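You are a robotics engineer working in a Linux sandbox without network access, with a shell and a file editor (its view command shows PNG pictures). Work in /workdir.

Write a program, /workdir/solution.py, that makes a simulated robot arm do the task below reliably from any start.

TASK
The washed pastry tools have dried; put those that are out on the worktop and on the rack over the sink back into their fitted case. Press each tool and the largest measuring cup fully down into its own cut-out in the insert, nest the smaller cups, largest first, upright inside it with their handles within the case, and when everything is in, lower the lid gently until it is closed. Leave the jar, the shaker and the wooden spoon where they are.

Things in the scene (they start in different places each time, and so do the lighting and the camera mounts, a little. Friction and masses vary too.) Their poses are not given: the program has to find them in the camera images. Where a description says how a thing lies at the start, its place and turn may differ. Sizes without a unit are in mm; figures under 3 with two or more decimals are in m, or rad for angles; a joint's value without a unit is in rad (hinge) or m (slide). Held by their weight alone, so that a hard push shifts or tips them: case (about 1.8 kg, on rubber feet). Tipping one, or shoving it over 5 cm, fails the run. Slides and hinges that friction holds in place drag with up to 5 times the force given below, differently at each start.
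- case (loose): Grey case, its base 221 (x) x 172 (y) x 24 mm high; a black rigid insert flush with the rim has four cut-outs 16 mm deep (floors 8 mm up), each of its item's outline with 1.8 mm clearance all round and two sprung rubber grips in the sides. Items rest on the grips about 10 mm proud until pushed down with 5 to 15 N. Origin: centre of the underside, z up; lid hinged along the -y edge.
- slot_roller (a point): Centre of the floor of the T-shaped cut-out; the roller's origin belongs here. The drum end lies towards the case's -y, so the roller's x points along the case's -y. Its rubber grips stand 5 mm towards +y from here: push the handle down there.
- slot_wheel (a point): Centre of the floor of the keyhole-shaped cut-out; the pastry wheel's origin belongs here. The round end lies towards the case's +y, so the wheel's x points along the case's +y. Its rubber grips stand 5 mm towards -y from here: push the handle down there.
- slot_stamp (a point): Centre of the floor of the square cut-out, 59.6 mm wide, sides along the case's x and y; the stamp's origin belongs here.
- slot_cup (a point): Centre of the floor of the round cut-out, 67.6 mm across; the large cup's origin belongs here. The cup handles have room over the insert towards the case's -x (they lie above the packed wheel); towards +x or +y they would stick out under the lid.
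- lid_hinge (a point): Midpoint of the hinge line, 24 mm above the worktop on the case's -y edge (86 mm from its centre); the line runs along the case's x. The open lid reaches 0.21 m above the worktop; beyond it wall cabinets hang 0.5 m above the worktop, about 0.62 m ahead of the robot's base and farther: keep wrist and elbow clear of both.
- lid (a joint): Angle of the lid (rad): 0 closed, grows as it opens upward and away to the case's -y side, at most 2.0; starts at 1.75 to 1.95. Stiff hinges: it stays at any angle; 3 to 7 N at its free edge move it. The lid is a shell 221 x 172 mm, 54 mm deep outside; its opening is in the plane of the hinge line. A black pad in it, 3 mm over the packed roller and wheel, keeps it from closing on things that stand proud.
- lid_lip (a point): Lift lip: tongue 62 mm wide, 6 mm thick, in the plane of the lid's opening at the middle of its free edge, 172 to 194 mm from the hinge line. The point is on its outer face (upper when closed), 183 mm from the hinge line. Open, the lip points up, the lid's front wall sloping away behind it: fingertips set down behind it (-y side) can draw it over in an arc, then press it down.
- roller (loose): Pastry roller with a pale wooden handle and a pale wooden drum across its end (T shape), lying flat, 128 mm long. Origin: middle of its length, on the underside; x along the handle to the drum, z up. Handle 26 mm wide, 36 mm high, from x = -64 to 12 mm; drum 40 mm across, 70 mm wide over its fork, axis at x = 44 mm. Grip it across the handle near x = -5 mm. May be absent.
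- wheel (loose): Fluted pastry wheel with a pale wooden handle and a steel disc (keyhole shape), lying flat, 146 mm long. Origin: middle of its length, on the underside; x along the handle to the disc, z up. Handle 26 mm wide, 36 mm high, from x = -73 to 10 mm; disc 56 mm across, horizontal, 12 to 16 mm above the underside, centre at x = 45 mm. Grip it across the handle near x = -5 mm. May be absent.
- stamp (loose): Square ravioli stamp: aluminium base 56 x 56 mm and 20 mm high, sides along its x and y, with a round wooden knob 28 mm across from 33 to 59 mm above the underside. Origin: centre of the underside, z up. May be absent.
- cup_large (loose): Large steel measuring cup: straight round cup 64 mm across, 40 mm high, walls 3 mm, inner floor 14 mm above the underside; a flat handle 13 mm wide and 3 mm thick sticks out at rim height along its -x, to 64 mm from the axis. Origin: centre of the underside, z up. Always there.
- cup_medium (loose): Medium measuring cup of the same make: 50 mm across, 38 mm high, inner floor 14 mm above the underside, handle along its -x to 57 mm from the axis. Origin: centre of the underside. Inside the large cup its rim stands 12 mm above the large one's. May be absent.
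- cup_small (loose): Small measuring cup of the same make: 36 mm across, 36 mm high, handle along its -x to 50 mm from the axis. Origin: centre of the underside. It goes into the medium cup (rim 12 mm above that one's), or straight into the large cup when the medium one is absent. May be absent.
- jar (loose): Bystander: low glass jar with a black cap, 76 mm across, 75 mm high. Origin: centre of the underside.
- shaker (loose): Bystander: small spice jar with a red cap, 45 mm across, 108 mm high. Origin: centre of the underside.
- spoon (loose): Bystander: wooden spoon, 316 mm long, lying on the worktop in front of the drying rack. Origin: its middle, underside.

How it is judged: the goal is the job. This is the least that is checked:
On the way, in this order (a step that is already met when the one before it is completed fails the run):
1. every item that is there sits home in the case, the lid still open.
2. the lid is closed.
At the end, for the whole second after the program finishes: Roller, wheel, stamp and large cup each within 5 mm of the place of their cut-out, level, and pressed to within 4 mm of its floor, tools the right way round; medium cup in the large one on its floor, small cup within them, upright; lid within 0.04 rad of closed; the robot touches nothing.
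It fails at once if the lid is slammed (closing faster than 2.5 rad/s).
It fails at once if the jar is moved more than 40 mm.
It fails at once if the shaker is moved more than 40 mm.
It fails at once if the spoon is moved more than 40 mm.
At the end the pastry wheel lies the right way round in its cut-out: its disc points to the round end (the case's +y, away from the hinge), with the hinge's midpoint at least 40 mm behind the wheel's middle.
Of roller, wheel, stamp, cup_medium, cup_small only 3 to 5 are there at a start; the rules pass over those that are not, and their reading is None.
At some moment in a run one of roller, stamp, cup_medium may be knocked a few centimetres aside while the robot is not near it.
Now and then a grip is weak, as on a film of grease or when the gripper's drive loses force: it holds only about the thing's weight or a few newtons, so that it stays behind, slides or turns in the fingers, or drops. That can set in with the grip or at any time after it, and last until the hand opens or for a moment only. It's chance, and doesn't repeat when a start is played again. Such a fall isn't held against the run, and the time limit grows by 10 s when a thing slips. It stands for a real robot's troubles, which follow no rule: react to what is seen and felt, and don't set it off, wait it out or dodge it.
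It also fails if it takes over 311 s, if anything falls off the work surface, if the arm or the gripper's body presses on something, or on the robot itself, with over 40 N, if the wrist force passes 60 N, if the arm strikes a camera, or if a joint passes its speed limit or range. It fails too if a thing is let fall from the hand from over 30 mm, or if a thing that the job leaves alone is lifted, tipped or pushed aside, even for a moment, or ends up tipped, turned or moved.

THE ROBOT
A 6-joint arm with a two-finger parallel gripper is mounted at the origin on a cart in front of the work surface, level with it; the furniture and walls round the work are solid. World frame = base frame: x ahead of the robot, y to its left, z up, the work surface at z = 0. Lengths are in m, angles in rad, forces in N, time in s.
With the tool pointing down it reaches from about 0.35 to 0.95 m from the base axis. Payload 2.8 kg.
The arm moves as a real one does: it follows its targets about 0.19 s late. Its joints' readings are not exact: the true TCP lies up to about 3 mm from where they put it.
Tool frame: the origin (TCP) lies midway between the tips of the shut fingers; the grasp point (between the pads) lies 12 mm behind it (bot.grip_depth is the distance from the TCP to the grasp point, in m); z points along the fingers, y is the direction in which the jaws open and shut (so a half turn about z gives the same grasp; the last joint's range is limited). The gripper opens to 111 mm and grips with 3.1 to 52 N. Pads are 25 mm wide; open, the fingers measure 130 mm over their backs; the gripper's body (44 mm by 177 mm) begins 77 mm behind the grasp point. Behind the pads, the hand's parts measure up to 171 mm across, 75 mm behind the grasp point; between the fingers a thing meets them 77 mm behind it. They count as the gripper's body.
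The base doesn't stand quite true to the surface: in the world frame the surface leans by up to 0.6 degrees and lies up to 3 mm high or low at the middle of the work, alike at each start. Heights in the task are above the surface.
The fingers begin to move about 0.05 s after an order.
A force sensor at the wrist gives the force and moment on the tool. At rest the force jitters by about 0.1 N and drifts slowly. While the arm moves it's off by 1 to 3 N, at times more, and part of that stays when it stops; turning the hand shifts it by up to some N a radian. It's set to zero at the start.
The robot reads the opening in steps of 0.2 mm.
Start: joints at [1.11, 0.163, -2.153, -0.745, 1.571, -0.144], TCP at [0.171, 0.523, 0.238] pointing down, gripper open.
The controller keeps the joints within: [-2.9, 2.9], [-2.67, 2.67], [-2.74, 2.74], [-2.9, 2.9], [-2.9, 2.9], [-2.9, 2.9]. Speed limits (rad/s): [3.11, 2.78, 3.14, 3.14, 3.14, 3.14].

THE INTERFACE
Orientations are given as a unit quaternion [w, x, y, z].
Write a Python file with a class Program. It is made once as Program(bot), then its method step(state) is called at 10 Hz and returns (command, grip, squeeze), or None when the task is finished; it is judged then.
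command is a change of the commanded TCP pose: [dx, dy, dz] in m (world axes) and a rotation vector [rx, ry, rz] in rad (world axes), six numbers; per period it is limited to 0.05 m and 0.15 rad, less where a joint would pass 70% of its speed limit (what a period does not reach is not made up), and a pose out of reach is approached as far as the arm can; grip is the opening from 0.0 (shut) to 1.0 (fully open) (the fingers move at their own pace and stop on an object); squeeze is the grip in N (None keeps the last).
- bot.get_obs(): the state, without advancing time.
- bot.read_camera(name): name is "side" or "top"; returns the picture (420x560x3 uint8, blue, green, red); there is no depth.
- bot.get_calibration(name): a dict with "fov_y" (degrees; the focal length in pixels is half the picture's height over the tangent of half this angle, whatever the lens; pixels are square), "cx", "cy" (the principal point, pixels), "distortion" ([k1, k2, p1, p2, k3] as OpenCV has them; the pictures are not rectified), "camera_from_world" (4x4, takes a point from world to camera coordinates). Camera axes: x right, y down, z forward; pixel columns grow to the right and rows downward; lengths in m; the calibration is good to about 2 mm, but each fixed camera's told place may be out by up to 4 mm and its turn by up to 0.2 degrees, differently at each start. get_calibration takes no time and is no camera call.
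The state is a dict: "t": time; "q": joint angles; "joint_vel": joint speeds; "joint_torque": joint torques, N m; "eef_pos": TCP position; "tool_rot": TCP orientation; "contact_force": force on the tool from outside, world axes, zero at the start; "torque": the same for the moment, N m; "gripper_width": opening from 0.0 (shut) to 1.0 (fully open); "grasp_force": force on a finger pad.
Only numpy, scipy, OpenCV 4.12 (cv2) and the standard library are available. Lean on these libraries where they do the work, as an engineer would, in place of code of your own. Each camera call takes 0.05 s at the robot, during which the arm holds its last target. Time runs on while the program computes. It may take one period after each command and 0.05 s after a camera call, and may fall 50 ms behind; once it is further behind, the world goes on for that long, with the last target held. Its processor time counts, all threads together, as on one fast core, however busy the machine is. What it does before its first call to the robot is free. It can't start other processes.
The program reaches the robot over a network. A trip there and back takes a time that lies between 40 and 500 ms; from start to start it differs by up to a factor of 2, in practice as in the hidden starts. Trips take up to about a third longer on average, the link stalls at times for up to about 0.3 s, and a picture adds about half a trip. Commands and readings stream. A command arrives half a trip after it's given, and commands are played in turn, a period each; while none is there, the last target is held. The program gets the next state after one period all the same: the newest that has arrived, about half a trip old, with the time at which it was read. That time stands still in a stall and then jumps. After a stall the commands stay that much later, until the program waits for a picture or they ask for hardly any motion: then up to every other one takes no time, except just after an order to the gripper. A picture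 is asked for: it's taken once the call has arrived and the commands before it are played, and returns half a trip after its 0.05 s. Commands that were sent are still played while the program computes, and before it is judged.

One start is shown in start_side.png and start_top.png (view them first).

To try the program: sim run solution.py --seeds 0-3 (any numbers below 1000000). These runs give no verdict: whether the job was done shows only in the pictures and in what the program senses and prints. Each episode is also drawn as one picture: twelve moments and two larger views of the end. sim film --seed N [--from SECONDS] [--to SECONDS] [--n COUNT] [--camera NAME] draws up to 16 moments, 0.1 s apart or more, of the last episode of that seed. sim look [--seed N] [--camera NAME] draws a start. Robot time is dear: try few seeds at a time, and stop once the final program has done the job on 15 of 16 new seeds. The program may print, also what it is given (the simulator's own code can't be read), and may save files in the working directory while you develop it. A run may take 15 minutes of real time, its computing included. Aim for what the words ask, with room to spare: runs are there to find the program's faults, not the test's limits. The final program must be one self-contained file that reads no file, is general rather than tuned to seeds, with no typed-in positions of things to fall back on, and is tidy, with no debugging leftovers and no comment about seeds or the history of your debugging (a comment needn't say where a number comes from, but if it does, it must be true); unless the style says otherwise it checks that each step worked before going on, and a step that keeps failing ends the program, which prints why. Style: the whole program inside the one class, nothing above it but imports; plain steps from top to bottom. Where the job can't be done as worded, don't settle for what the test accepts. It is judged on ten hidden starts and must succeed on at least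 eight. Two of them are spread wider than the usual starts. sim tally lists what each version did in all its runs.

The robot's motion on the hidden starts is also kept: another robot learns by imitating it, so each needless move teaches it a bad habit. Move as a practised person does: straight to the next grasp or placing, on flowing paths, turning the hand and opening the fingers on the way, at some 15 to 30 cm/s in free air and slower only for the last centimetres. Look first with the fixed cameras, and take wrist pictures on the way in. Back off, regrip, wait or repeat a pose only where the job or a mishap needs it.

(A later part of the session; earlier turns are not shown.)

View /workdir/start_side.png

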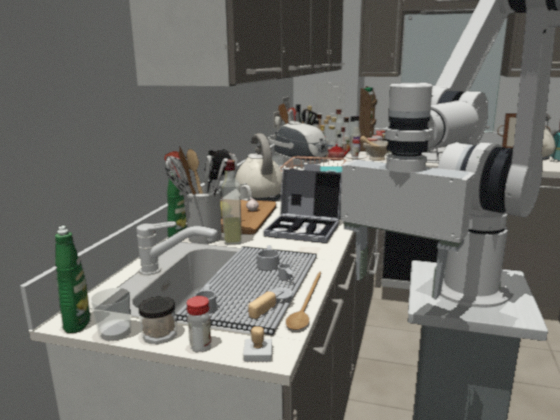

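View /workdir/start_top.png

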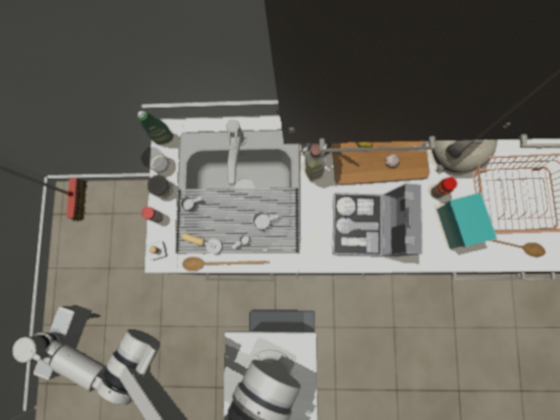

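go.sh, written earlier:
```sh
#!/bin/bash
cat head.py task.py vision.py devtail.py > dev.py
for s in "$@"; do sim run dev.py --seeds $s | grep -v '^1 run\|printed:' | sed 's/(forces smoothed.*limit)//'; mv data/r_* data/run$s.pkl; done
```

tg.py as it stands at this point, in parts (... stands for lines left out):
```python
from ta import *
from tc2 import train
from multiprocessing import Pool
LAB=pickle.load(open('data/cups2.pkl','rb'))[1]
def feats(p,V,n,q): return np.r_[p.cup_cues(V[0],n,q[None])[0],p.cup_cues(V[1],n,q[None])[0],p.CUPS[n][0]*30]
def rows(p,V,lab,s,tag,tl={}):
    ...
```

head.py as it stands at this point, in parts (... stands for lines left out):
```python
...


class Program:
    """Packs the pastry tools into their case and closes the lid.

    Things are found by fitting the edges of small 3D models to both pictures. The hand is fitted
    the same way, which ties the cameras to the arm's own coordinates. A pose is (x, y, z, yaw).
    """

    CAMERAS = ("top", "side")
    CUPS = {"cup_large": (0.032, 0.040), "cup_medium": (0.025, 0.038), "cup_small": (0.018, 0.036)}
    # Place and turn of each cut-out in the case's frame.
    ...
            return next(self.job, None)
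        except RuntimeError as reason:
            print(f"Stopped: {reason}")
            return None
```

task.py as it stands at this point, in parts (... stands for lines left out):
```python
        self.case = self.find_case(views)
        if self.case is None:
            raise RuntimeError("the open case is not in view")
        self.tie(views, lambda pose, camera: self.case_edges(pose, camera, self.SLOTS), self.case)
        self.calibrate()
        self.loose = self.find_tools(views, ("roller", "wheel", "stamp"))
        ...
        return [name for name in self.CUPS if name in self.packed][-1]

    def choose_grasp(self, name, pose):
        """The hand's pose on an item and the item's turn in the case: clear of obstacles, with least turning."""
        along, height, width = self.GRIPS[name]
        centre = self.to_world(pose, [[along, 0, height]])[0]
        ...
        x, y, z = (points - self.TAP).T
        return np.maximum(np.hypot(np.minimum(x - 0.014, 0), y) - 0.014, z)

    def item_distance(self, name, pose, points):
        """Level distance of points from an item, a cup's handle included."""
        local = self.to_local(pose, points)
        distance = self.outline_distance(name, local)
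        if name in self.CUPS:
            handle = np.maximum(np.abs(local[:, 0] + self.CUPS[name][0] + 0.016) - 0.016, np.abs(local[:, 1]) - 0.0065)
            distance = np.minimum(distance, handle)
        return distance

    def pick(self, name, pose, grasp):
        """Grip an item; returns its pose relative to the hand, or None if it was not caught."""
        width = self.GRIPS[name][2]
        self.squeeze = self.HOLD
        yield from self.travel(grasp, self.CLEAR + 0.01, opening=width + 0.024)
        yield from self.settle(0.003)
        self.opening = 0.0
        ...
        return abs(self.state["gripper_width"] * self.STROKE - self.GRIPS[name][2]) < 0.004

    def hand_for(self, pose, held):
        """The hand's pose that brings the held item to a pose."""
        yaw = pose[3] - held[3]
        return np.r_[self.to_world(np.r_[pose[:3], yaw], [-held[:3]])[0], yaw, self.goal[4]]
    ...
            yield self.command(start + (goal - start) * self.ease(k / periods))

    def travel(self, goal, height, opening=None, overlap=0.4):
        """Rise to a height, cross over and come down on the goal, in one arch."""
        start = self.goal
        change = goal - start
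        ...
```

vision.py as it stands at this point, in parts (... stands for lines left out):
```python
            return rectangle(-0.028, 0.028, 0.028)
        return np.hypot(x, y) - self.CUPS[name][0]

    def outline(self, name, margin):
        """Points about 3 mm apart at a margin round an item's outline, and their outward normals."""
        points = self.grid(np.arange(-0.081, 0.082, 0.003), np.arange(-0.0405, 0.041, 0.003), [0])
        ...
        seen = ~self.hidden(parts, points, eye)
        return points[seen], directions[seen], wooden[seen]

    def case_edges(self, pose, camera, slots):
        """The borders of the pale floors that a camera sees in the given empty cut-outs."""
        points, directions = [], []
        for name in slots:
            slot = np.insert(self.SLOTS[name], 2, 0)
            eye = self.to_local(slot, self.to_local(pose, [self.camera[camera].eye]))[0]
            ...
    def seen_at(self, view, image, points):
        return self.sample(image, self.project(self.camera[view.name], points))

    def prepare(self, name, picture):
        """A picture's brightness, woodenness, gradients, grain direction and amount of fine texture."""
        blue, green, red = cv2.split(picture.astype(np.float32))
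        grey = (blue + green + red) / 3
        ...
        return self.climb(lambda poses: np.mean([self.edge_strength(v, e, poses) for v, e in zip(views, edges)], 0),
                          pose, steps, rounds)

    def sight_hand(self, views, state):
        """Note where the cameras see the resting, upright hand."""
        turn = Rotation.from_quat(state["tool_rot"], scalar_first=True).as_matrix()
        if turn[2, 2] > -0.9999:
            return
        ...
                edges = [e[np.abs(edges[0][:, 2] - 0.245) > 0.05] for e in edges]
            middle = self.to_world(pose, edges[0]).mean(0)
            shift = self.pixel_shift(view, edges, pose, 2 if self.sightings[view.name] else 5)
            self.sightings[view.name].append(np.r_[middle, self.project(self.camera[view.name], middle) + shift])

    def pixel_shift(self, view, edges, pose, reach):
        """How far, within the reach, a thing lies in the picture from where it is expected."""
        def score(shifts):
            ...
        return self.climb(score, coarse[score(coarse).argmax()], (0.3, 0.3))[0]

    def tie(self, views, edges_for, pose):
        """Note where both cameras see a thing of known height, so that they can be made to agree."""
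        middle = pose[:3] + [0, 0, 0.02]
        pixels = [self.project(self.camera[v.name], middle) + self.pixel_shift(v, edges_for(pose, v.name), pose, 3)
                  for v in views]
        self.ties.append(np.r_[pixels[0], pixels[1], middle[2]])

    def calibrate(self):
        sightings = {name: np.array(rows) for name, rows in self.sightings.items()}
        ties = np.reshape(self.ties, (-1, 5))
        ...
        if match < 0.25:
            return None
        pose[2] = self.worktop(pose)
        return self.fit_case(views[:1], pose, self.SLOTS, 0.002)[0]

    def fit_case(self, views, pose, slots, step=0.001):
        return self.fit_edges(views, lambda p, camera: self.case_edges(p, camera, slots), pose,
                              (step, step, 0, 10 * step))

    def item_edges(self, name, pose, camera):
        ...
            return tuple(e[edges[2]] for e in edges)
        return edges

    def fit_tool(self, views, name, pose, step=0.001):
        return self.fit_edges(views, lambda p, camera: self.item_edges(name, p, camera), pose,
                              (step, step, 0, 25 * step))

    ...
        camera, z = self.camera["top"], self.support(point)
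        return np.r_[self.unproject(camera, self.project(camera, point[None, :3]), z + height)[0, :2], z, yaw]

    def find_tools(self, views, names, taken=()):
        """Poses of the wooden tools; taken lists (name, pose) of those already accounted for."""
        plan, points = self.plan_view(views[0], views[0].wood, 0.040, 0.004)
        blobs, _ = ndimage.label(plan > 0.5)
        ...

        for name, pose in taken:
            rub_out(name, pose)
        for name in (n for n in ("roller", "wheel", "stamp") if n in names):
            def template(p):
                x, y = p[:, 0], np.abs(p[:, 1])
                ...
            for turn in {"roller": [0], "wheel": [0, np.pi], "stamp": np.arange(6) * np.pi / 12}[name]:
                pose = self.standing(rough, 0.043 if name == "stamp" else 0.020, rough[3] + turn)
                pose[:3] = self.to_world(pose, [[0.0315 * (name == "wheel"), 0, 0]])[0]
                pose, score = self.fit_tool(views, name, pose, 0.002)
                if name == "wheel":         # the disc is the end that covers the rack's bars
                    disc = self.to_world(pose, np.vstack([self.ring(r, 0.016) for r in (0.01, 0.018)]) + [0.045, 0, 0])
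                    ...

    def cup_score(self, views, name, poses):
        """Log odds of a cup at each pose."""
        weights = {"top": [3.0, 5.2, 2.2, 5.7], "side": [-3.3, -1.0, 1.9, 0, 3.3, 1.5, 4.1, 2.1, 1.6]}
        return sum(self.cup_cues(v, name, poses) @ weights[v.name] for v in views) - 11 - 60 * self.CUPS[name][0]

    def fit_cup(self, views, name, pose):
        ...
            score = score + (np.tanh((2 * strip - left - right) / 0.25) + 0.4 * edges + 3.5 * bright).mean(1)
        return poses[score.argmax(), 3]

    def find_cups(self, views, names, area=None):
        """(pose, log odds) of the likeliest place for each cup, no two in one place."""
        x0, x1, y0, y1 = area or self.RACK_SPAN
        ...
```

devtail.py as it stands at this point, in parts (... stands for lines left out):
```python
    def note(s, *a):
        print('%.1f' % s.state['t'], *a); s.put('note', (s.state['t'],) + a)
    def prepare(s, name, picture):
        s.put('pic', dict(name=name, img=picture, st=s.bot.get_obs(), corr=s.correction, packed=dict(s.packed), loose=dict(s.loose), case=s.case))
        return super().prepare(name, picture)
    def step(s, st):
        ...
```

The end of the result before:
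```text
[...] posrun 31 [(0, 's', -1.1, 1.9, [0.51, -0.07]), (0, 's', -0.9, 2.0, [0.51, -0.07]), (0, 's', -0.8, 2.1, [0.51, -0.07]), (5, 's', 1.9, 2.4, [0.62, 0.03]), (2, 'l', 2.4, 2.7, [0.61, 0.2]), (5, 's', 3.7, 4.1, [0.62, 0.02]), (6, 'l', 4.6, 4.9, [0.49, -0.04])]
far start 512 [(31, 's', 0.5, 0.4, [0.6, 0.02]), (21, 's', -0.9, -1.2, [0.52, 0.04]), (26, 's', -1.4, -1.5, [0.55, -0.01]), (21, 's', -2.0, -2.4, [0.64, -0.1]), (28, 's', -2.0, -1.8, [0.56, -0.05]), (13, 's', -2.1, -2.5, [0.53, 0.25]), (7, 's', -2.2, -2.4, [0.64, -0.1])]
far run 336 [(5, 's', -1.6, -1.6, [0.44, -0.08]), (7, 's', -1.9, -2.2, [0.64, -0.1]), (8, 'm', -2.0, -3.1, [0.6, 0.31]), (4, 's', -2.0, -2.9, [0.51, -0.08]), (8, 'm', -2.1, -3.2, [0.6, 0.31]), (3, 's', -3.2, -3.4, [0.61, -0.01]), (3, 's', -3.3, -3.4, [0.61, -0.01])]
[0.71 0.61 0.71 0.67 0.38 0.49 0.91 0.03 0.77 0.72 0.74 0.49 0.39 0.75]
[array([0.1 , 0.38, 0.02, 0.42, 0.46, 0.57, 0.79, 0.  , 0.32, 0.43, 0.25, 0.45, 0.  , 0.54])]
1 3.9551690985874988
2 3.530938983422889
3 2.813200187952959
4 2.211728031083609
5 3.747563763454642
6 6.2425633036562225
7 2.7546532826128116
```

```bash
cd /workdir; python3 - <<'E'
import pickle,numpy as np
r=pickle.load(open('data/cups2.pkl','rb'));r[1][31]['cup_small']=np.array([.6,.022,.0142,0]);pickle.dump(r,open('data/cups2.pkl','wb'))
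E
python3 tg.py 0 1 2 3 4 5 6 7 8 | head -5
cat > head.py <<'E'
from types import SimpleNamespace

import cv2
import numpy as np
from scipy import ndimage
from scipy.optimize import least_squares
from scipy.spatial import ConvexHull
from scipy.spatial.transform import Rotation


class Program:
    """Packs the pastry tools into their case and closes the lid.

    Things are found by fitting small 3D models to both pictures. The hand is fitted the same way,
    which ties the cameras to the arm's own coordinates. The last millimetres are done by feel.
    A thing's pose is (x, y, z, yaw); the hand's has a fifth number, its tilt about the jaws' axis.
    The steps are generators that yield one command per period.
    """

    CAMERAS = ("top", "side")
    TOOLS = ("roller", "wheel", "stamp")
    # Radius and height.
    CUPS = {"cup_large": (0.032, 0.040), "cup_medium": (0.025, 0.038), "cup_small": (0.018, 0.036)}
    # Where each item is gripped: place along it, height of the fingertips, width.
    GRIPS = {"roller": (-0.005, 0.020, 0.026), "wheel": (-0.006, 0.020, 0.026), "stamp": (0.0, 0.034, 0.028),
             "cup_large": (0.0, 0.022, 0.064), "cup_medium": (0.0, 0.028, 0.050), "cup_small": (0.0, 0.027, 0.036)}
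    # Height of the spot where shut fingertips can press an item down.
    PRESS_SPOTS = {"roller": 0.036, "wheel": 0.036, "stamp": 0.059, "cup_large": 0.014}
    # Place and turn of each cut-out in the case's frame.
    SLOTS = {"roller": (-0.0619, -0.009, -np.pi / 2), "wheel": (-0.0046, 0.0, np.pi / 2),
             "stamp": (0.0644, -0.0285, 0.0), "cup_large": (0.0647, 0.041, 0.0)}
    # Above the worktop: floors and rim of the cut-outs, top of the rack, underside of what is carried.
    FLOOR, RIM, RACK, CLEAR = 0.008, 0.024, 0.016, 0.076
    PLAY = 0.0018
    # The built-in furniture: stretch of counter searched and rack (x0, x1, y0, y1), tip of the tap.
    AREA, RACK_SPAN, TAP = (0.36, 0.72, -0.50, 0.48), (0.425, 0.675, -0.10, 0.35), (0.648, 0.122, 0.146)
    STROKE, CARRY_SQUEEZE, PRESS_SQUEEZE = 0.111, 18.0, 30.0
    UP = np.array([0, 0, 1.0, 0, 0])

    def __init__(self, bot):
        cv2.setNumThreads(1)
        self.build_models()
        self.bot = bot
        self.told = {name: bot.get_calibration(name) for name in self.CAMERAS}
        self.correction = np.zeros(14)
        self.camera = self.corrected(self.correction)
        self.sightings, self.ties = {name: [] for name in self.CAMERAS}, []
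        self.state = self.goal = self.case = self.first_views = self.views = None
        self.opening, self.squeeze = self.STROKE, self.CARRY_SQUEEZE
        self.loose, self.packed, self.mistaken = {}, {}, []
        self.felt_offset = np.zeros(2)
        self.job = self.pack_and_close()

    def step(self, state):
        self.state = state
        try:
            return next(self.job, None)
        except RuntimeError as reason:
            print(f"Stopped: {reason}.")
            return None
E
cat > task.py <<'E'

    # ------------------------------------------------------------------ the job

    def pack_and_close(self):
        self.goal = self.hand_pose()
        self.survey()
        for name in (*self.TOOLS, *self.CUPS):
            yield from self.pack(name)
        yield from self.close_lid()
        print(f"Packed {', '.join(self.packed)}; the lid is closed.")

    def survey(self):
        """First look: line the cameras up with the hand and with each other, and find everything."""
        views = self.first_views = self.views = self.look()
        self.sight_hand(views)
        self.case = self.find_case(views)
        self.tie(views, lambda pose, camera: self.case_edges(pose, camera), self.case)
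        self.loose = self.find_tools(views, self.TOOLS)
        for name, pose in self.loose.items():
            self.tie(views, lambda p, camera: self.item_edges(name, p, camera), pose)
        self.loose.update({name: pose for name, (pose, odds) in self.find_cups(views).items() if odds > 1})

    def pack(self, name):
        for _ in range(6):
            pose = self.locate(name)
            if pose is None and name not in self.loose:
                return
            if pose is not None:
                grasp, home_yaw = self.choose_grasp(name, pose)
                self.note(name, pose, grasp)
                held = yield from self.pick(name, pose, grasp)
                if held is not None and (yield from self.place(name, held, home_yaw)):
                    del self.loose[name]
                    return
            self.note('FAILED')
            yield from self.stand_back(far=pose is None)
        raise RuntimeError(f"the {name} could not be {'found' if pose is None else 'packed'}")

    def locate(self, name):
        """The item's pose in the last pictures, or None if it is not to be seen."""
        if name in self.CUPS:
            cups = self.find_cups(self.views)
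            self.note('cups', {n: round(float(c[1]), 1) for n, c in cups.items()})
            to_come = list(self.CUPS)[::-1].index(name)
            must_be_there = name == "cup_large" or len(self.packed) + to_come < 4
            found = {n: pose for n, (pose, odds) in cups.items()
                     if odds > 1 or (n == name and (odds > -2.8 or must_be_there))}
        elif name in self.loose and self.views is not self.first_views:
            found = self.find_tools(self.views, self.loose)
        else:
            found = self.loose
        for n in found:
            if n in self.loose and np.linalg.norm((found[n] - self.loose[n])[:2]) > .008: self.note('MOVED', n, found[n] - self.loose[n])
        self.loose.update(found)
        return found.get(name)

    def stand_back(self, far):
        """After a mishap: take the hand out of both cameras' way and look again."""
        y = self.goal[1]
        spot = [0.30, 0.25, 0.28] if far or y < -0.08 else [0.50, max(y - 0.25, -0.22), 0.13]
        yaw = self.goal[3] + self.wrist_angle([*spot, self.goal[3]])
        yaw -= np.clip(yaw - self.goal[3], -2.6, 2.6)
        yield from self.travel(np.r_[spot, yaw, 0], spot[2], overlap=0.3)
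        yield from self.settle()
        self.views = self.look()

    def outer_cup(self):
        return [name for name in self.CUPS if name in self.packed][-1]

    def home(self, name, yaw):
        """The pose where an item belongs, given its turn relative to the case."""
        if name in self.SLOTS:
            place = self.to_world(self.case, [[*self.SLOTS[name][:2], 0]])[0, :2] + self.felt_offset
            return np.r_[place, self.worktop(place) + self.FLOOR, self.case[3] + yaw]
        return np.r_[self.packed[self.outer_cup()][:3] + [0, 0, 0.014], self.case[3] + yaw]

    def choose_grasp(self, name, pose):
        """The hand's pose on an item and the item's turn in the case: clear of obstacles, with least turning."""
        along, height, width = self.GRIPS[name]
        centre = self.to_world(pose, [[along, 0, height]])[0]
        if name == "stamp":
            skews, home_yaws = [0, np.pi / 2], np.arange(4) * np.pi / 2
        elif name in self.CUPS:
            skews, home_yaws = [-0.5, -0.25, 0, 0.25, 0.5], [0.1]
        else:
            skews, home_yaws = [0], [self.SLOTS[name][2]]
        reach = width / 2 + 0.012
        fingers = self.grid([-0.0125, 0, 0.0125], [-reach - 0.009, -reach, reach, reach + 0.009], [0])
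        body = self.grid([-0.022, 0, 0.022], np.linspace(-0.0885, 0.0885, 13), [-0.085])
        options = []
        for skew, half_turns, tilt, home_yaw in self.grid(skews, range(-2, 3), [0, -0.2, 0.2, -0.4, 0.4], home_yaws):
            grasp = np.r_[centre, self.wrap(pose[3]) + skew + half_turns * np.pi, tilt]
            release = np.r_[self.home(name, home_yaw + skew + half_turns * np.pi), tilt]
            release[3] += self.wrist_angle(release) - self.wrap(self.wrist_angle(release))
            if max(abs(self.wrist_angle(grasp)), abs(self.wrist_angle(release))) > 2.7:
                continue
            turn = self.orientation(grasp)
            grasp[:3] += 0.008 * (turn.apply([0, 0, 1]) + [0, 0, 1 + abs(tilt)])
            gaps = [self.tap_distance(turn.apply(body) + grasp[:3]).min() - 0.012]
            gaps += [self.item_distance(other, place, turn.apply(fingers) + grasp[:3]).min() - 0.004
                     for other, place in self.loose.items() if other != name]
            by_lid = self.orientation(release).apply(np.r_[body, body * [1, 1, 2.1]]) + release[:3]
            _, y, z = self.to_local(self.case, by_lid).T
            gaps.append((y + 0.086 + 0.17 * (z + height - self.RIM)).min() - 0.02)
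            cost = (abs(grasp[3] - self.goal[3]) + abs(release[3] - grasp[3]) + 25 * abs(tilt)
                    + 8 * abs(skew) * (name in self.CUPS) - 2000 * np.minimum(gaps, 0).sum())
            options.append((cost, grasp, release[3] - grasp[3] + pose[3] - self.case[3]))
        return min(options, key=lambda option: option[0])[1:]

    def pick(self, name, pose, grasp):
        """Grip an item; returns its pose relative to the hand, or None if it was not caught."""
        width = self.GRIPS[name][2]
        self.squeeze = self.CARRY_SQUEEZE
        yield from self.travel(grasp, self.CLEAR + 0.018, opening=width + 0.024)
        yield from self.grip(name)
        self.note('width', self.state["gripper_width"] * self.STROKE)
        if not self.holding(name):
            if name in self.CUPS and self.fit_cup(self.views, name, pose)[1] < 1:
                self.mistaken.append((name, self.loose.pop(name)))
            yield from self.release(width + 0.024)
            return None
        hand = self.hand_pose()
        if name in self.SLOTS:
            self.sight_hand(self.look())
        refined = (self.fit_cup if name in self.CUPS else self.fit_tool)(self.views, name, pose)[0]
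        # The jaws centre the item, and turn a handle into line with them.
        yaw = refined[3] - hand[3] if name == "stamp" else pose[3] - grasp[3]
        self.note('held', self.to_local(hand, [refined[:3]])[0] * 1000, yaw)
        return np.r_[self.to_local(hand, [refined[:3]])[0] * [1, 0, 1], yaw]

    def place(self, name, held, home_yaw):
        """Carry the held item to the case and seat it; False if it has to be fetched again."""
        depth = self.RIM - self.FLOOR if name in self.SLOTS else self.CUPS[self.outer_cup()][1] - 0.014
        grasp, seat = self.goal, self.hand_for(self.home(name, home_yaw), held)
        for command in self.travel(seat + (depth + 0.005) * self.UP, self.CLEAR - held[2]):
            yield command
            if not self.holding(name):
                return False
        yield from self.settle()
        if name in self.SLOTS:
            self.squeeze = self.PRESS_SQUEEZE
            views = self.look()
            self.sight_hand(views)
            self.case = self.fit_case(self.first_views, self.case)[0]
            if name in self.CUPS:
                held = self.cup_in_hand(views[1], name, held)
            self.note('case', self.case * 1000)
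        home, zero = self.home(name, home_yaw), self.wrench()
        floor = self.hand_for(home, held)[2]
        entered = yield from self.find_opening(name, held, home, depth, zero)
        seated = entered and (yield from self.push_in(name, held, floor, zero))
        self.note('seat', entered, seated, (self.hand_pose() - self.hand_for(home, held))[:3] * 1000, (self.wrench() - zero)[:3])
        if not entered and not self.holding(name):
            return False
        if not entered or self.hand_pose()[2] > floor + 0.009:
            yield from self.put_back(name, grasp)
            return False
        where, hand = self.item_pose(held), self.hand_pose()
        yield from self.release(self.GRIPS[name][2] + 0.010)
        if name in self.SLOTS and not seated:
            proud = yield from self.press_with_fingertips(name, hand, home[2])
            self.note('proud', proud)
            if proud > 0.002:
                yield from self.take_out(name, np.r_[hand[:2], floor + proud, hand[3:]], grasp)
                return False
            if proud < -0.003:
                return False
        self.packed[name] = np.r_[where[:2], home[2:]]
        if name != "cup_small":
            self.views = self.look()
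        return True

    def find_opening(self, name, held, home, depth, zero):
        """Lower the item past the rim. If it catches, the side it is felt on tells which way to shift it."""
        sprung = name in self.SLOTS
        play = self.PLAY if sprung else self.CUPS[self.outer_cup()][0] - 0.003 - self.CUPS[name][0]
        border, _ = self.outline(name, 0.0)
        spread = [0.8 * play, 0.8 * play, 0, {"stamp": 0.03, "roller": 0.006, "wheel": 0.006}.get(name, 0)]
        openings = np.random.default_rng(0).standard_t(3, (2000, 4)) * spread
        belief, shift = np.ones(len(openings)), np.zeros(4)

        def overlap(offsets):
            return self.outline_distance(name, self.to_world(offsets, border)) - play

        for attempt in range(8):
            pose = np.r_[self.to_world(home, [shift[:3]])[0], home[3] + shift[3]]
            rim = self.hand_for(pose, held) + depth * self.UP
            yield from self.glide(rim + 0.002 * self.UP, 0.025)
            if attempt:
                yield from self.settle(least=5)
            reached = yield from self.feel_down(rim[2] - 0.0043, 0.005 if sprung else 0.008, 2.5, zero)
            if reached:
                self.felt_offset += 0.4 * (pose - home)[:2] * sprung
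                return self.holding(name)
            sunk = rim[2] - self.hand_pose()[2]
            felt = self.wrench() - zero
            for _ in range(2):
                yield self.command(rim + 0.003 * self.UP)
                felt = max(felt, self.wrench() - zero, key=lambda wrench: wrench[2])
            touch = self.to_local([0, 0, 0, pose[3]], [self.lever(felt, pose[:3] + [0, 0, depth]) / felt[2]])[0]
            self.note('caught', shift * 1000, round(sunk * 1000, 1), touch * 1000, felt[:3])
            # Keep the openings that explain the touch. An item that sank in a little is nearly there.
            over = overlap(shift - openings)
            resting = over > 0
            middle = resting @ border / np.maximum(resting.sum(1, keepdims=True), 1)
            miss = np.minimum(np.where(resting, np.linalg.norm(border - touch, axis=1), 1).min(1) + 0.005,
                              np.linalg.norm(middle - touch, axis=1))
            belief *= np.where(resting.any(1), np.exp(-(miss / 0.018) ** 2 / 2) + 0.01, 0.001)
            belief *= np.where((over.max(1) < 0.0022) == (sunk > 0.0015), 1, 0.2)
            likely = openings[np.searchsorted(belief.cumsum(), (np.arange(50) + 0.5) / 50 * belief.sum())]
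            shift = min([likely.mean(0), *likely],
                        key=lambda s: np.tanh(overlap(s - likely).max(1) / 0.001).sum())
        return False

    def push_in(self, name, held, floor, zero):
        """Push the entered item down; True once it is firm at the height of the floor."""
        if name not in self.SLOTS:
            if (yield from self.feel_down(floor + 0.003, 0.03, 3, zero, overrun=0.001)):
                yield from self.feel_down(floor - 0.001, 0.004, 2, zero)
            return self.hand_pose()[2] < floor + 0.002

        def pivot():
            return self.to_world(self.item_pose(held), [[self.GRIPS[name][0], 0, 0.006]])[0]

        free = yield from self.feel_down(floor + 0.003, 0.008, 27, zero, overrun=0.002, pivot=pivot)
        free = free and (yield from self.feel_down(floor - 0.0025, 0.003, 18, zero))
        return not free and self.hand_pose()[2] < floor + 0.002

    def press_with_fingertips(self, name, hand, floor):
        """Press down an item that slid in the fingers or stuck; returns how proud it still stands."""
        top = floor + self.PRESS_SPOTS[name]
        above = np.r_[hand[:2], max(top, floor + 0.040) + 0.022, hand[3], 0]
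        yield from self.glide(above, 0.12)
        yield from self.settle()
        self.opening = 0.0
        yield from self.settle(least=5)
        zero = self.wrench()
        yield from self.glide(np.r_[hand[:2], top + 0.019, hand[3], 0], 0.06)
        if (yield from self.feel_down(top + 0.003, 0.007, 22, zero, overrun=0.002)):
            yield from self.feel_down(top - 0.004, 0.002, 17, zero)
        proud = self.hand_pose()[2] - top
        yield from self.glide(above, 0.12)
        return proud

    def take_out(self, name, regrasp, grasp):
        """Take a jammed item out of the case again."""
        yield from self.settle()
        self.opening = self.GRIPS[name][2] + 0.016
        yield from self.settle(least=5)
        yield from self.glide(regrasp, 0.04)
        yield from self.grip(name)
        if self.holding(name):
            yield from self.put_back(name, grasp)
        else:
            yield from self.release(self.GRIPS[name][2] + 0.016)

    def put_back(self, name, grasp):
        """Set the held item down where it was picked up, so that it can be gripped afresh."""
        self.squeeze = self.CARRY_SQUEEZE
        yield from self.glide(self.goal + 0.016 * self.UP, 0.03)
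        yield from self.travel(grasp + 0.015 * self.UP, self.CLEAR + self.GRIPS[name][1] + 0.01)
        yield from self.settle()
        yield from self.feel_down(grasp[2] + 0.002, 0.008, 4, self.wrench(), overrun=0.001)
        yield from self.release(self.GRIPS[name][2] + 0.024)

    def close_lid(self):
        """Set the shut fingertips down behind the lip, draw it over in an arc and press it shut."""
        yaws = self.case[3] + np.pi * np.arange(-1, 2)
        yaw = min((y for y in yaws if abs(self.wrist_angle([*(self.case[:3] - [0, 0.05, 0]), y])) < 2.6),
                  key=lambda y: abs(y - self.goal[3]))

        def on_lip(angle):
            s, c = np.sin(angle), np.cos(angle)
            tip = [0, 0.186 * c - 0.012 * s - 0.086, 0.186 * s + 0.006 * c + self.RIM]
            return np.r_[self.to_world(self.case, [tip])[0], yaw, 0]

        for _ in range(3):
            angle, pace = 2.05, 0.0
            self.note('lid', angle)
            yield from self.travel(on_lip(angle), 0.24, opening=0.0, overlap=0.3)
            zero = self.wrench()
            while angle > 0.012 and np.linalg.norm((self.wrench() - zero)[:3]) < 25:
                pace = min(pace + 0.01, 0.055, 0.002 + 0.15 * angle)
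                angle -= pace
                yield self.command(on_lip(angle))
            if angle <= 0.012:
                yield from self.feel_down(on_lip(0)[2] - 0.004, 0.003, 11, zero)
            gap = self.hand_pose()[2] - on_lip(0)[2]
            self.note('lid down', gap, self.wrench() - zero)
            yield from self.glide(self.hand_pose() + [0, 0.03, 0.05, 0, 0], 0.12)
            if abs(gap) < 0.003:
                return
        raise RuntimeError(f"the lid does not close: the fingertips stop {1000 * gap:.0f} mm from its closed height")

    # ------------------------------------------------------------------ the arm

    @staticmethod
    def orientation(hand):
        return Rotation.from_euler("ZYX", [hand[3], hand[4], np.pi])

    @staticmethod
    def wrist_angle(hand):
        """The last joint's angle for an upright hand."""
        return np.arctan2(hand[1], hand[0]) - np.arcsin(0.079 / np.hypot(hand[0], hand[1])) - hand[3]

    def hand_pose(self):
        yaw, tilt, _ = Rotation.from_quat(self.state["tool_rot"], scalar_first=True).as_euler("ZYX")
        rough = self.state["q"][0] - self.state["q"][5]
        return np.r_[self.state["eef_pos"], rough + self.wrap(yaw - rough), tilt]

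    def item_pose(self, held):
        hand = self.hand_pose()[:4]
        return np.r_[self.to_world(hand, [held[:3]])[0], hand[3] + held[3]]

    def hand_for(self, pose, held):
        """The hand's pose that brings the held item to a pose."""
        yaw = pose[3] - held[3]
        return np.r_[self.to_world(np.r_[pose[:3], yaw], [-held[:3]])[0], yaw, self.goal[4]]

    def holding(self, name):
        return abs(self.state["gripper_width"] * self.STROKE - self.GRIPS[name][2]) < 0.005

    def wrench(self):
        return np.r_[self.state["contact_force"], self.state["torque"]]

    def lever(self, wrench, point):
        """Upward force times its level offset from a point; the sensor sits 0.2 m behind the TCP."""
        sensor = self.state["eef_pos"] - 0.2 * self.orientation(self.goal).apply([0, 0, 1])
        moment = wrench[3:] + np.cross(sensor - point, wrench[:3])
        return np.array([-moment[1], moment[0], 0])

    def command(self, goal):
        turn = (self.orientation(goal) * self.orientation(self.goal).inv()).as_rotvec()
        change, self.goal = np.r_[goal[:3] - self.goal[:3], turn], np.array(goal)
        return change, self.opening / self.STROKE, self.squeeze

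    def settle(self, least=0):
        """Hold the goal until the arm has come to rest on it."""
        for k in range(15):
            near = np.linalg.norm(self.state["eef_pos"] - self.goal[:3]) < 0.0025
            if k >= least and near and np.abs(self.state["joint_vel"]).max() < 0.015:
                return
            yield self.command(self.goal)

    def grip(self, name):
        """Close the fingers as the hand arrives, and grip again if the grip feels weak."""
        for _ in range(10):
            if np.linalg.norm(self.state["eef_pos"] - self.goal[:3]) < 0.005:
                break
            yield self.command(self.goal)
        for attempt in range(3):
            if attempt:
                self.note('WEAK')
                self.opening = self.GRIPS[name][2] + 0.012
                yield from self.settle(least=4)
            self.opening = 0.0
            for k in range(20):
                before = self.state
                yield self.command(self.goal)
                still = self.state["t"] > before["t"] and abs(self.state["gripper_width"] - before["gripper_width"]) < 0.005
                if k >= 2 and still and (self.state["grasp_force"] > 0.1 or self.state["gripper_width"] < 0.1):
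                    break
            if not self.holding(name) or self.state["grasp_force"] > 0.4 * self.squeeze:
                return

    def release(self, opening):
        """Take the load off and open the fingers."""
        self.opening = opening
        eased = np.r_[self.state["eef_pos"] + [0, 0, 0.003], self.goal[3:]]
        for _ in range(2):
            yield self.command(eased)

    @staticmethod
    def ease(share):
        share = np.clip(share, 0, 1)
        return share * share * (3 - 2 * share)

    def glide(self, goal, speed):
        start = self.goal
        periods = int(10 * max(np.linalg.norm((goal - start)[:3]) / speed, np.linalg.norm((goal - start)[3:]) / 0.9)) + 1
        for k in range(1, periods + 1):
            yield self.command(start + (goal - start) * self.ease(k / periods))

    def travel(self, goal, height, opening=None, overlap=0.4):
        """Rise to a height, cross over and come down on the goal, in one arch."""
        start = self.goal
        change = goal - start
        height = max(height, start[2], goal[2])
        rise, fall = ((0.35 + climb / 0.25) * (climb > 0.003) + 0.01 for climb in (height - start[2], height - goal[2]))
        cross = 0.3 + max(np.linalg.norm(change[:2]) / 0.24, np.linalg.norm(change[3:]) / 1.0)
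        set_off = rise * (1 - overlap)
        sink = set_off + cross - fall * overlap
        # Between rack and case the path bows towards the robot, clear of the bottles at the back.
        bow = max(0, (start[0] + goal[0]) / 2 - 0.555) * ((start[1] + 0.15) * (goal[1] + 0.15) < 0)
        for t in np.arange(0.1, sink + fall + 0.1, 0.1):
            share = self.ease((t - set_off) / cross)
            pose = start + share * change
            pose[0] -= bow * np.sin(np.pi * share)
            pose[2] = start[2] + (height - start[2]) * self.ease(t / rise)
            pose[2] -= (height - goal[2]) * self.ease((t - sink) / fall)
            if opening is not None and t > rise:
                self.opening = opening
            yield self.command(pose)

    def feel_down(self, z, speed, limit, zero, overrun=0.01, pivot=None):
        """Go down until the hand is at z (True) or the upward force passes the limit (False).

        The hand gives way to side forces, and to loads that lie off the pivot if one is given.
        The goal runs ahead of the lagging arm; once it is past z by the overrun it only creeps.
        """
        stamp = None
        for _ in range(150):
            felt, goal, height = self.wrench() - zero, self.goal.copy(), self.state["eef_pos"][2]
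            if felt[2] > limit or np.linalg.norm(felt[:3]) > 33:
                goal[2] = height + 0.001
                yield self.command(goal)
                return False
            if height <= z:
                return True
            if self.state["t"] != stamp:
                goal[:2] += np.clip(0.00004 * (felt[:2] - np.clip(felt[:2], -2, 2)), -0.0004, 0.0004)
                goal[2] -= 0.1 * (speed if goal[2] - 0.1 * speed > z - overrun else min(speed, 0.003))
                lever = self.lever(felt, pivot()) if pivot else np.zeros(3)
                if max(0.25, 0.02 * felt[2]) < np.linalg.norm(lever) < 0.1 * felt[2]:
                    goal[:3] += [0, 0, 0.05 * speed] - 0.0003 * lever / np.linalg.norm(lever)
            stamp = self.state["t"]
            yield self.command(goal)
        return False
E
python3 - <<'E'
s=open('vision.py').read()
def rep(a,b,n=1):
    global s
    assert s.count(a)>=1,a
    s=s.replace(a,b)
rep('''    def outline(self, name, margin):''','''    def item_distance(self, name, pose, points):
        """Level distance of points from an item, a cup's handle included."""
        local = self.to_local(pose, points)
        distance = self.outline_distance(name, local)
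        if name in self.CUPS:
            x, y = np.abs(local[:, :2] + [self.CUPS[name][0] + 0.016, 0]).T
            distance = np.minimum(distance, np.maximum(x - 0.016, y - 0.0065))
        return distance

    def tap_distance(self, points):
        x, y, z = (points - self.TAP).T
        return np.maximum(np.hypot(np.minimum(x - 0.014, 0), y) - 0.014, z)

    def outline(self, name, margin):''')
rep('''camera, slots):
        """The borders of the pale floors that a camera sees in the given empty cut-outs."""''','''camera):
        """The borders of the pale floors that a camera sees in the empty cut-outs."""''')
rep("for name in slots:","for name in self.SLOTS:");rep("0.0018","self.PLAY")
rep('''    def prepare(self''','''    def look(self):
        pictures = [self.bot.read_camera(name) for name in self.CAMERAS]
        self.state = self.bot.get_obs()
        return [self.prepare(name, picture) for name, picture in zip(self.CAMERAS, pictures)]

    def prepare(self''')
rep("A picture's brightness, woodenness, gradients, grain direction and amount of fine texture.","A picture's brightness, wood, gradients, grain, fine texture, and what may screen a cup.")
rep('''    def sight_hand(self, views, state):
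        """Note where the cameras see the resting, upright hand."""
''','''    def sight_hand(self, views):
        """Correct the cameras by where they see the resting, upright hand."""
        state = self.state
''')
rep("middle) + shift])\n","middle) + shift])\n        self.calibrate()\n")
rep("middle[2]])\n","middle[2]])\n        self.calibrate()\n")
rep("Note where both cameras see a thing of known height, so that they can be made to agree.","Correct the cameras so that they agree about a thing of known height.")
rep("            return None\n        pose[2] = self.worktop",'            raise RuntimeError("the open case is not to be seen")\n        pose[2] = self.worktop')
rep("pose, self.SLOTS, 0.002)","pose, 0.002)")
rep('''pose, slots, step=0.001):
        return self.fit_edges(views, lambda p, camera: self.case_edges(p, camera, slots), pose,
                              (step, step, 0, 10 * step))''','''pose, step=0.001):
        return self.fit_edges(views, self.case_edges, pose, (step, step, 0, 10 * step))''')
rep('''names, taken=()):
        """Poses of the wooden tools; taken lists (name, pose) of those already accounted for."""''','''names):
        """Poses of those of the named tools that lie about, found by their wooden parts."""''')
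rep("in taken:","in self.packed.items():");rep('in ("roller", "wheel", "stamp") if','in self.TOOLS if')
a=s.index("    def find_cups");s=s[:a]+'''    def find_cups(self, views):
        """(pose, log odds) of the likeliest place for each cup not yet packed, no two in one place."""
        x0, x1, y0, y1 = self.RACK_SPAN
        tile = self.grid(np.arange(-7, 8) / 300, np.arange(-7, 8) / 300, [0], [0])
        middles = self.grid(np.arange(x0 + 0.025, x1, 0.05), np.arange(y0 - 0.075, y1 + 0.05, 0.05))
        tiles = [tile + [x, y, self.support([x, y]), 0] for x, y in middles]
        poses, fits = np.vstack(tiles), []

        def doubt(name, at):
            """Cups are seldom at the rack's edge or off it, and never where the fingers found none."""
            inside = np.minimum(at[:, :2] - [x0, y0], [x1, y1] - at[:, :2]).min(1)
            barred = (np.abs(self.to_local(self.case, at[:, :3])[:, :2]) < [0.125, 0.10]).all(1)
            for other, place in self.mistaken:
                barred |= (other == name) & (np.linalg.norm((at - place)[:, :2], axis=1) < 0.015)
            return np.clip((0.028 - inside) * 300, 0, 4) + 100 * barred

        for name in (n for n in self.CUPS if n not in self.packed):
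            scores = np.concatenate([self.cup_score(views, name, t) for t in tiles]) - doubt(name, poses)
            for _ in range(3):
                best = poses[scores.argmax()]
                pose, score = self.fit_cup(views, name, best)
                fits.append((name, pose, score - doubt(name, pose[None])[0]))
                scores[np.linalg.norm(poses - best, axis=1) < 0.03] = -np.inf
        found = {}
        for name, pose, score in sorted(fits, key=lambda fit: -fit[2]):
            if name not in found and all(np.linalg.norm((pose - p)[:2]) > 0.036 for p, _ in found.values()):
                found[name] = (np.r_[pose[:2], self.support(pose), self.handle_yaw(views, name, pose)], score)
        return found

    def cup_in_hand(self, view, name, held):
        """The held cup's pose relative to the hand, corrected by its outline in the side view."""
        pose, along = self.item_pose(held), self.to_world([0, 0, 0, self.goal[3]], [[1, 0, 0]])[0]
        edges = self.model_edges(self.models[name][:1], pose, view.name)
        edges = [e[edges[0][:, 2] < 0.03] for e in edges]
        slide, _ = self.climb(lambda s: self.edge_strength(view, edges, pose + s * np.r_[along, 0]), [0], [0.001])
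        self.note('slide', slide * 1000)
        return held + [0.6 * slide[0], 0, 0, 0]
'''
rep('"top": [3.0, 5.2, 2.2, 5.7], "side": [-3.3, -1.0, 1.9, 0, 3.3, 1.5, 4.1, 2.1, 1.6]','"top": [3.0, 5.0, 2.9, 5.8], "side": [-2.7, -1.5, 2.2, -2.1, 2.7, 1.2, 3.9, 2.3, 1.6]');rep("- 11 - 60 *","- 10 - 70 *")
open('vision.py','w').write(s)
t=open('task.py').read().replace("lambda pose, camera: self.case_edges(pose, camera)","self.case_edges");open('task.py','w').write(t)
E
sed -i "s/s.bot.get_obs(), corr/s.state, corr/" devtail.py; ./go.sh 6 7 8 9 | grep -v 'width\|held\| case '
```

```text
[2.7, 5.2, 3.1, 5.7, -2.2, -1.5, 2.4, -2.4, 2.8, 1.1, 3.6, 2.3, 1.5, -2.8, -9.9]
pos 108 [(20, 's', -5.4, -3.4, [0.58, 0.17]), (20, 'm', -1.5, 0.5, [0.52, 0.1]), (0, 's', -1.4, 1.8, [0.51, -0.07]), (0, 's', -1.2, 1.9, [0.51, -0.07]), (0, 's', -1.1, 2.0, [0.51, -0.07]), (20, 'l', -0.3, 1.3, [0.52, -0.0]), (31, 's', 0.6, 1.3, [0.6, 0.02])]
posrun 31 [(0, 's', -1.4, 1.8, [0.51, -0.07]), (0, 's', -1.2, 1.9, [0.51, -0.07]), (0, 's', -1.1, 2.0, [0.51, -0.07]), (5, 's', 2.2, 2.6, [0.62, 0.03]), (2, 'l', 2.8, 3.0, [0.61, 0.2]), (5, 's', 3.9, 4.2, [0.62, 0.02]), (6, 'l', 4.6, 4.9, [0.49, -0.04])]
far start 507 [(21, 's', -0.7, -1.0, [0.52, 0.04]), (26, 's', -1.4, -1.6, [0.55, -0.01]), (28, 's', -1.7, -1.6, [0.56, -0.05]), (7, 's', -2.2, -2.7, [0.64, -0.1]), (4, 's', -2.3, -3.3, [0.51, -0.08]), (21, 's', -2.3, -2.7, [0.64, -0.1]), (13, 's', -2.4, -2.8, [0.53, 0.25])]
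far run 336 [(5, 's', -1.3, -1.4, [0.44, -0.08]), (4, 's', -1.4, -2.4, [0.51, -0.08]), (7, 's', -1.9, -2.5, [0.64, -0.1]), (8, 'm', -2.0, -3.3, [0.6, 0.31]), (8, 'm', -2.1, -3.4, [0.6, 0.31]), (1, 'm', -3.0, -3.1, [0.63, -0.0]), (3, 's', -3.0, -3.2, [0.61, -0.01])]
seed 6: ran (94.21 s, 2.35 s of it while the program computed)
  peaks : {'wrist_N': 30.36, 'joint_speed': 0.49}
    0.3 roller [0.545 0.241 0.015 1.997] [0.547 0.237 0.035 1.997 0.   ]
    13.5 caught [0. 0. 0. 0.] 4.7 [-59.801 -13.646   0.   ] [ 0.453 -6.145  8.985]
    15.9 caught [-0.266  2.036 -0.     2.706] 2.6 [-44.504 -10.949   0.   ] [-6.479 -0.847 12.412]
    20.9 seat True True [-1.016 -2.792 -0.018] [-9.24   6.409 15.793]
    21.4 wheel [0.452 0.135 0.014 2.043] [ 0.455  0.13   0.034 -1.099  0.   ]
    33.0 seat True True [ 0.03   0.636 -0.268] [-4.851  5.804 27.49 ]
    33.5 stamp [ 0.5    0.404 -0.002  0.167] [ 0.5    0.404  0.032 -1.404  0.   ]
    45.4 caught [0. 0. 0. 0.] 3.7 [  3.536 -28.295   0.   ] [-2.427  7.458 14.212]
    49.9 seat True True [ 0.531  2.415 -0.224] [-3.072  3.002 22.159]
    50.4 cups {'cup_small': 7.6, 'cup_medium': 6.5, 'cup_large': 5.5}
    50.4 cup_large [ 0.487 -0.036  0.014  0.208] [ 0.487 -0.036  0.036 -2.933  0.   ]
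    56.9 slide [-2.875]
    61.3 seat True True [ 0.02   0.603 -0.082] [-6.65   3.876 23.856]
    61.8 cups {'cup_small': 7.7, 'cup_medium': 6.5}
    61.8 cup_medium [0.62  0.231 0.015 0.558] [ 0.62   0.231  0.043 -2.333  0.   ]
    72.5 seat True True [ 0.358  0.447 -0.263] [-0.696  0.276  6.576]
    73.0 cups {'cup_small': 7.4}
    73.0 cup_small [0.55  0.106 0.014 1.808] [ 0.55   0.106  0.041 -1.333  0.   ]
    83.3 seat True True [ 0.615  0.274 -0.118] [-0.317  0.386  7.22 ]
    83.5 lid 2.05
    92.3 lid down -3.302672909299281e-05 [-12.727   6.886  17.666   1.364   2.441  -0.012]
    Packed roller, wheel, stamp, cup_large, cup_medium, cup_small; the lid is closed.
seed 6 drawn, picture: /workdir/pics/film_53_6.png
seed 7: ran (81.92 s, 2.54 s of it while the program computed)
  peaks : {'wrist_N': 34.62, 'joint_speed': 0.51}
    0.3 roller [0.548 0.157 0.014 5.458] [0.545 0.161 0.034 2.317 0.   ]
    10.7 caught [0. 0. 0. 0.] 0.7 [-56.633   3.648   0.   ] [-1.078 -0.766  8.123]
    13.4 caught [ 0.761 -3.837  0.    -6.646] 3.4 [-57.256  -5.963   0.   ] [-3.23  -4.047  9.858]
    18.4 seat True True [-2.076 -3.229 -0.368] [-12.889   9.429  28.783]
    18.9 wheel [ 0.524 -0.013  0.014  2.987] [ 0.53  -0.014  0.034 -0.155  0.   ]
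    30.2 seat True True [ 0.337  0.226 -0.148] [-6.5    4.377 23.574]
    30.8 stamp [ 0.448  0.399 -0.002  0.119] [ 0.448  0.399  0.032 -1.452  0.   ]
    42.5 caught [0. 0. 0. 0.] 3.4 [ 2.782 -4.628  0.   ] [-1.517  3.138  9.379]
    48.4 seat True True [0.716 1.388 0.036] [-2.188  2.983 22.727]
    49.0 cups {'cup_large': 9.8, 'cup_small': 6.1, 'cup_medium': -4.5}
    49.0 cup_large [0.481 0.057 0.014 0.208] [0.481 0.057 0.036 0.208 0.   ]
    56.4 slide [0.75]
    61.0 seat True True [ 2.466 -0.51  -0.026] [-3.98   4.215 21.628]
    61.6 cups {'cup_small': 6.1, 'cup_medium': -6.2}
    61.6 cups {'cup_small': 6.1, 'cup_medium': -6.2}
    61.6 cup_small [0.62  0.065 0.015 0.658] [0.62  0.065 0.042 0.658 0.   ]
    71.0 seat True True [ 0.236  0.367 -0.049] [0.029 0.721 5.256]
    71.2 lid 2.05
    80.0 lid down -5.4694945997336986e-06 [-14.368   6.97   18.728   1.585   2.828   0.005]
    Packed roller, wheel, stamp, cup_large, cup_small; the lid is closed.
seed 7 drawn, picture: /workdir/pics/film_54_7.png
seed 8: ran (41.94 s, 1.69 s of it while the program computed)
  peaks : {'wrist_N': 32.22, 'joint_speed': 0.45}
    0.2 roller [0.46  0.015 0.014 4.562] [0.461 0.02  0.034 1.421 0.   ]
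    13.2 seat True True [ 0.381  0.158 -0.282] [-6.806  9.168 24.489]
    13.8 wheel [0.488 0.273 0.014 3.423] [0.494 0.274 0.034 0.282 0.   ]
    19.0 FAILED
    21.3 wheel [0.488 0.274 0.014 3.431] [0.494 0.276 0.034 0.29  0.   ]
    32.8 seat True True [ 0.671 -0.795  0.573] [-15.674   3.418  23.346]
    33.2 FAILED
    37.4 FAILED
    38.0 FAILED
    38.6 FAILED
    39.3 FAILED
    40.0 FAILED
    Stopped: the stamp could not be found.
seed 8 drawn, picture: /workdir/pics/film_55_8.png
seed 9: ran (95.54 s, 2.37 s of it while the program computed)
  peaks : {'wrist_N': 29.9, 'joint_speed': 0.57}
    0.2 roller [0.461 0.205 0.014 4.536] [0.462 0.21  0.034 1.394 0.   ]
    5.3 FAILED
    7.7 roller [0.461 0.203 0.014 4.553] [0.462 0.208 0.034 1.412 0.   ]
    18.4 seat True True [ 0.09   0.639 -0.254] [-2.932 10.689 25.979]
    18.8 wheel [ 0.528 -0.043  0.014  0.187] [ 0.522 -0.044  0.034  0.187  0.   ]
    30.2 seat True True [ 0.957  0.06  -0.146] [-4.142  6.856 23.867]
    30.7 stamp [ 0.446  0.398 -0.002  1.428] [0.446 0.398 0.032 1.428 0.   ]
    42.1 caught [0. 0. 0. 0.] 3.4 [-38.994 -28.98    0.   ] [-0.423  1.745  5.561]
    46.3 seat True True [ 0.41   1.957 -0.05 ] [-3.413 -0.237 21.772]
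    46.8 cups {'cup_medium': 10.5, 'cup_large': 7.4, 'cup_small': 5.5}
    46.8 MOVED cup_medium [-0.051  0.041 -0.     0.   ]
    46.8 cup_large [ 0.564  0.284  0.015 -1.292] [ 0.564  0.284  0.037 -1.542  0.   ]
    56.1 slide [2.75]
    58.5 caught [0. 0. 0. 0.] 3.8 [-12.363  23.849   0.   ] [ 2.407  0.986 10.084]
    63.6 seat True True [ 2.863 -2.817 -0.001] [-4.497  9.442 24.444]
    64.2 cups {'cup_medium': 10.7, 'cup_small': 5.4}
    64.2 cup_medium [0.504 0.241 0.014 2.258] [ 0.504  0.241  0.042 -0.883  0.   ]
    75.2 seat True True [0.526 0.363 0.097] [-0.845  0.372  7.152]
    75.7 cups {'cup_small': 5.0}
    75.7 cup_small [0.541 0.045 0.014 1.258] [ 0.541  0.045  0.041 -1.883  0.   ]
    85.0 seat True True [ 0.682  0.246 -0.054] [-1.27   0.388  7.778]
    85.2 lid 2.05
    93.7 lid down -0.00011553235488183031 [-14.44    7.849  19.338   1.767   2.655   0.022]
    Packed roller, wheel, stamp, cup_large, cup_medium, cup_small; the lid is closed.
seed 9 drawn, picture: /workdir/pics/film_56_9.png
```

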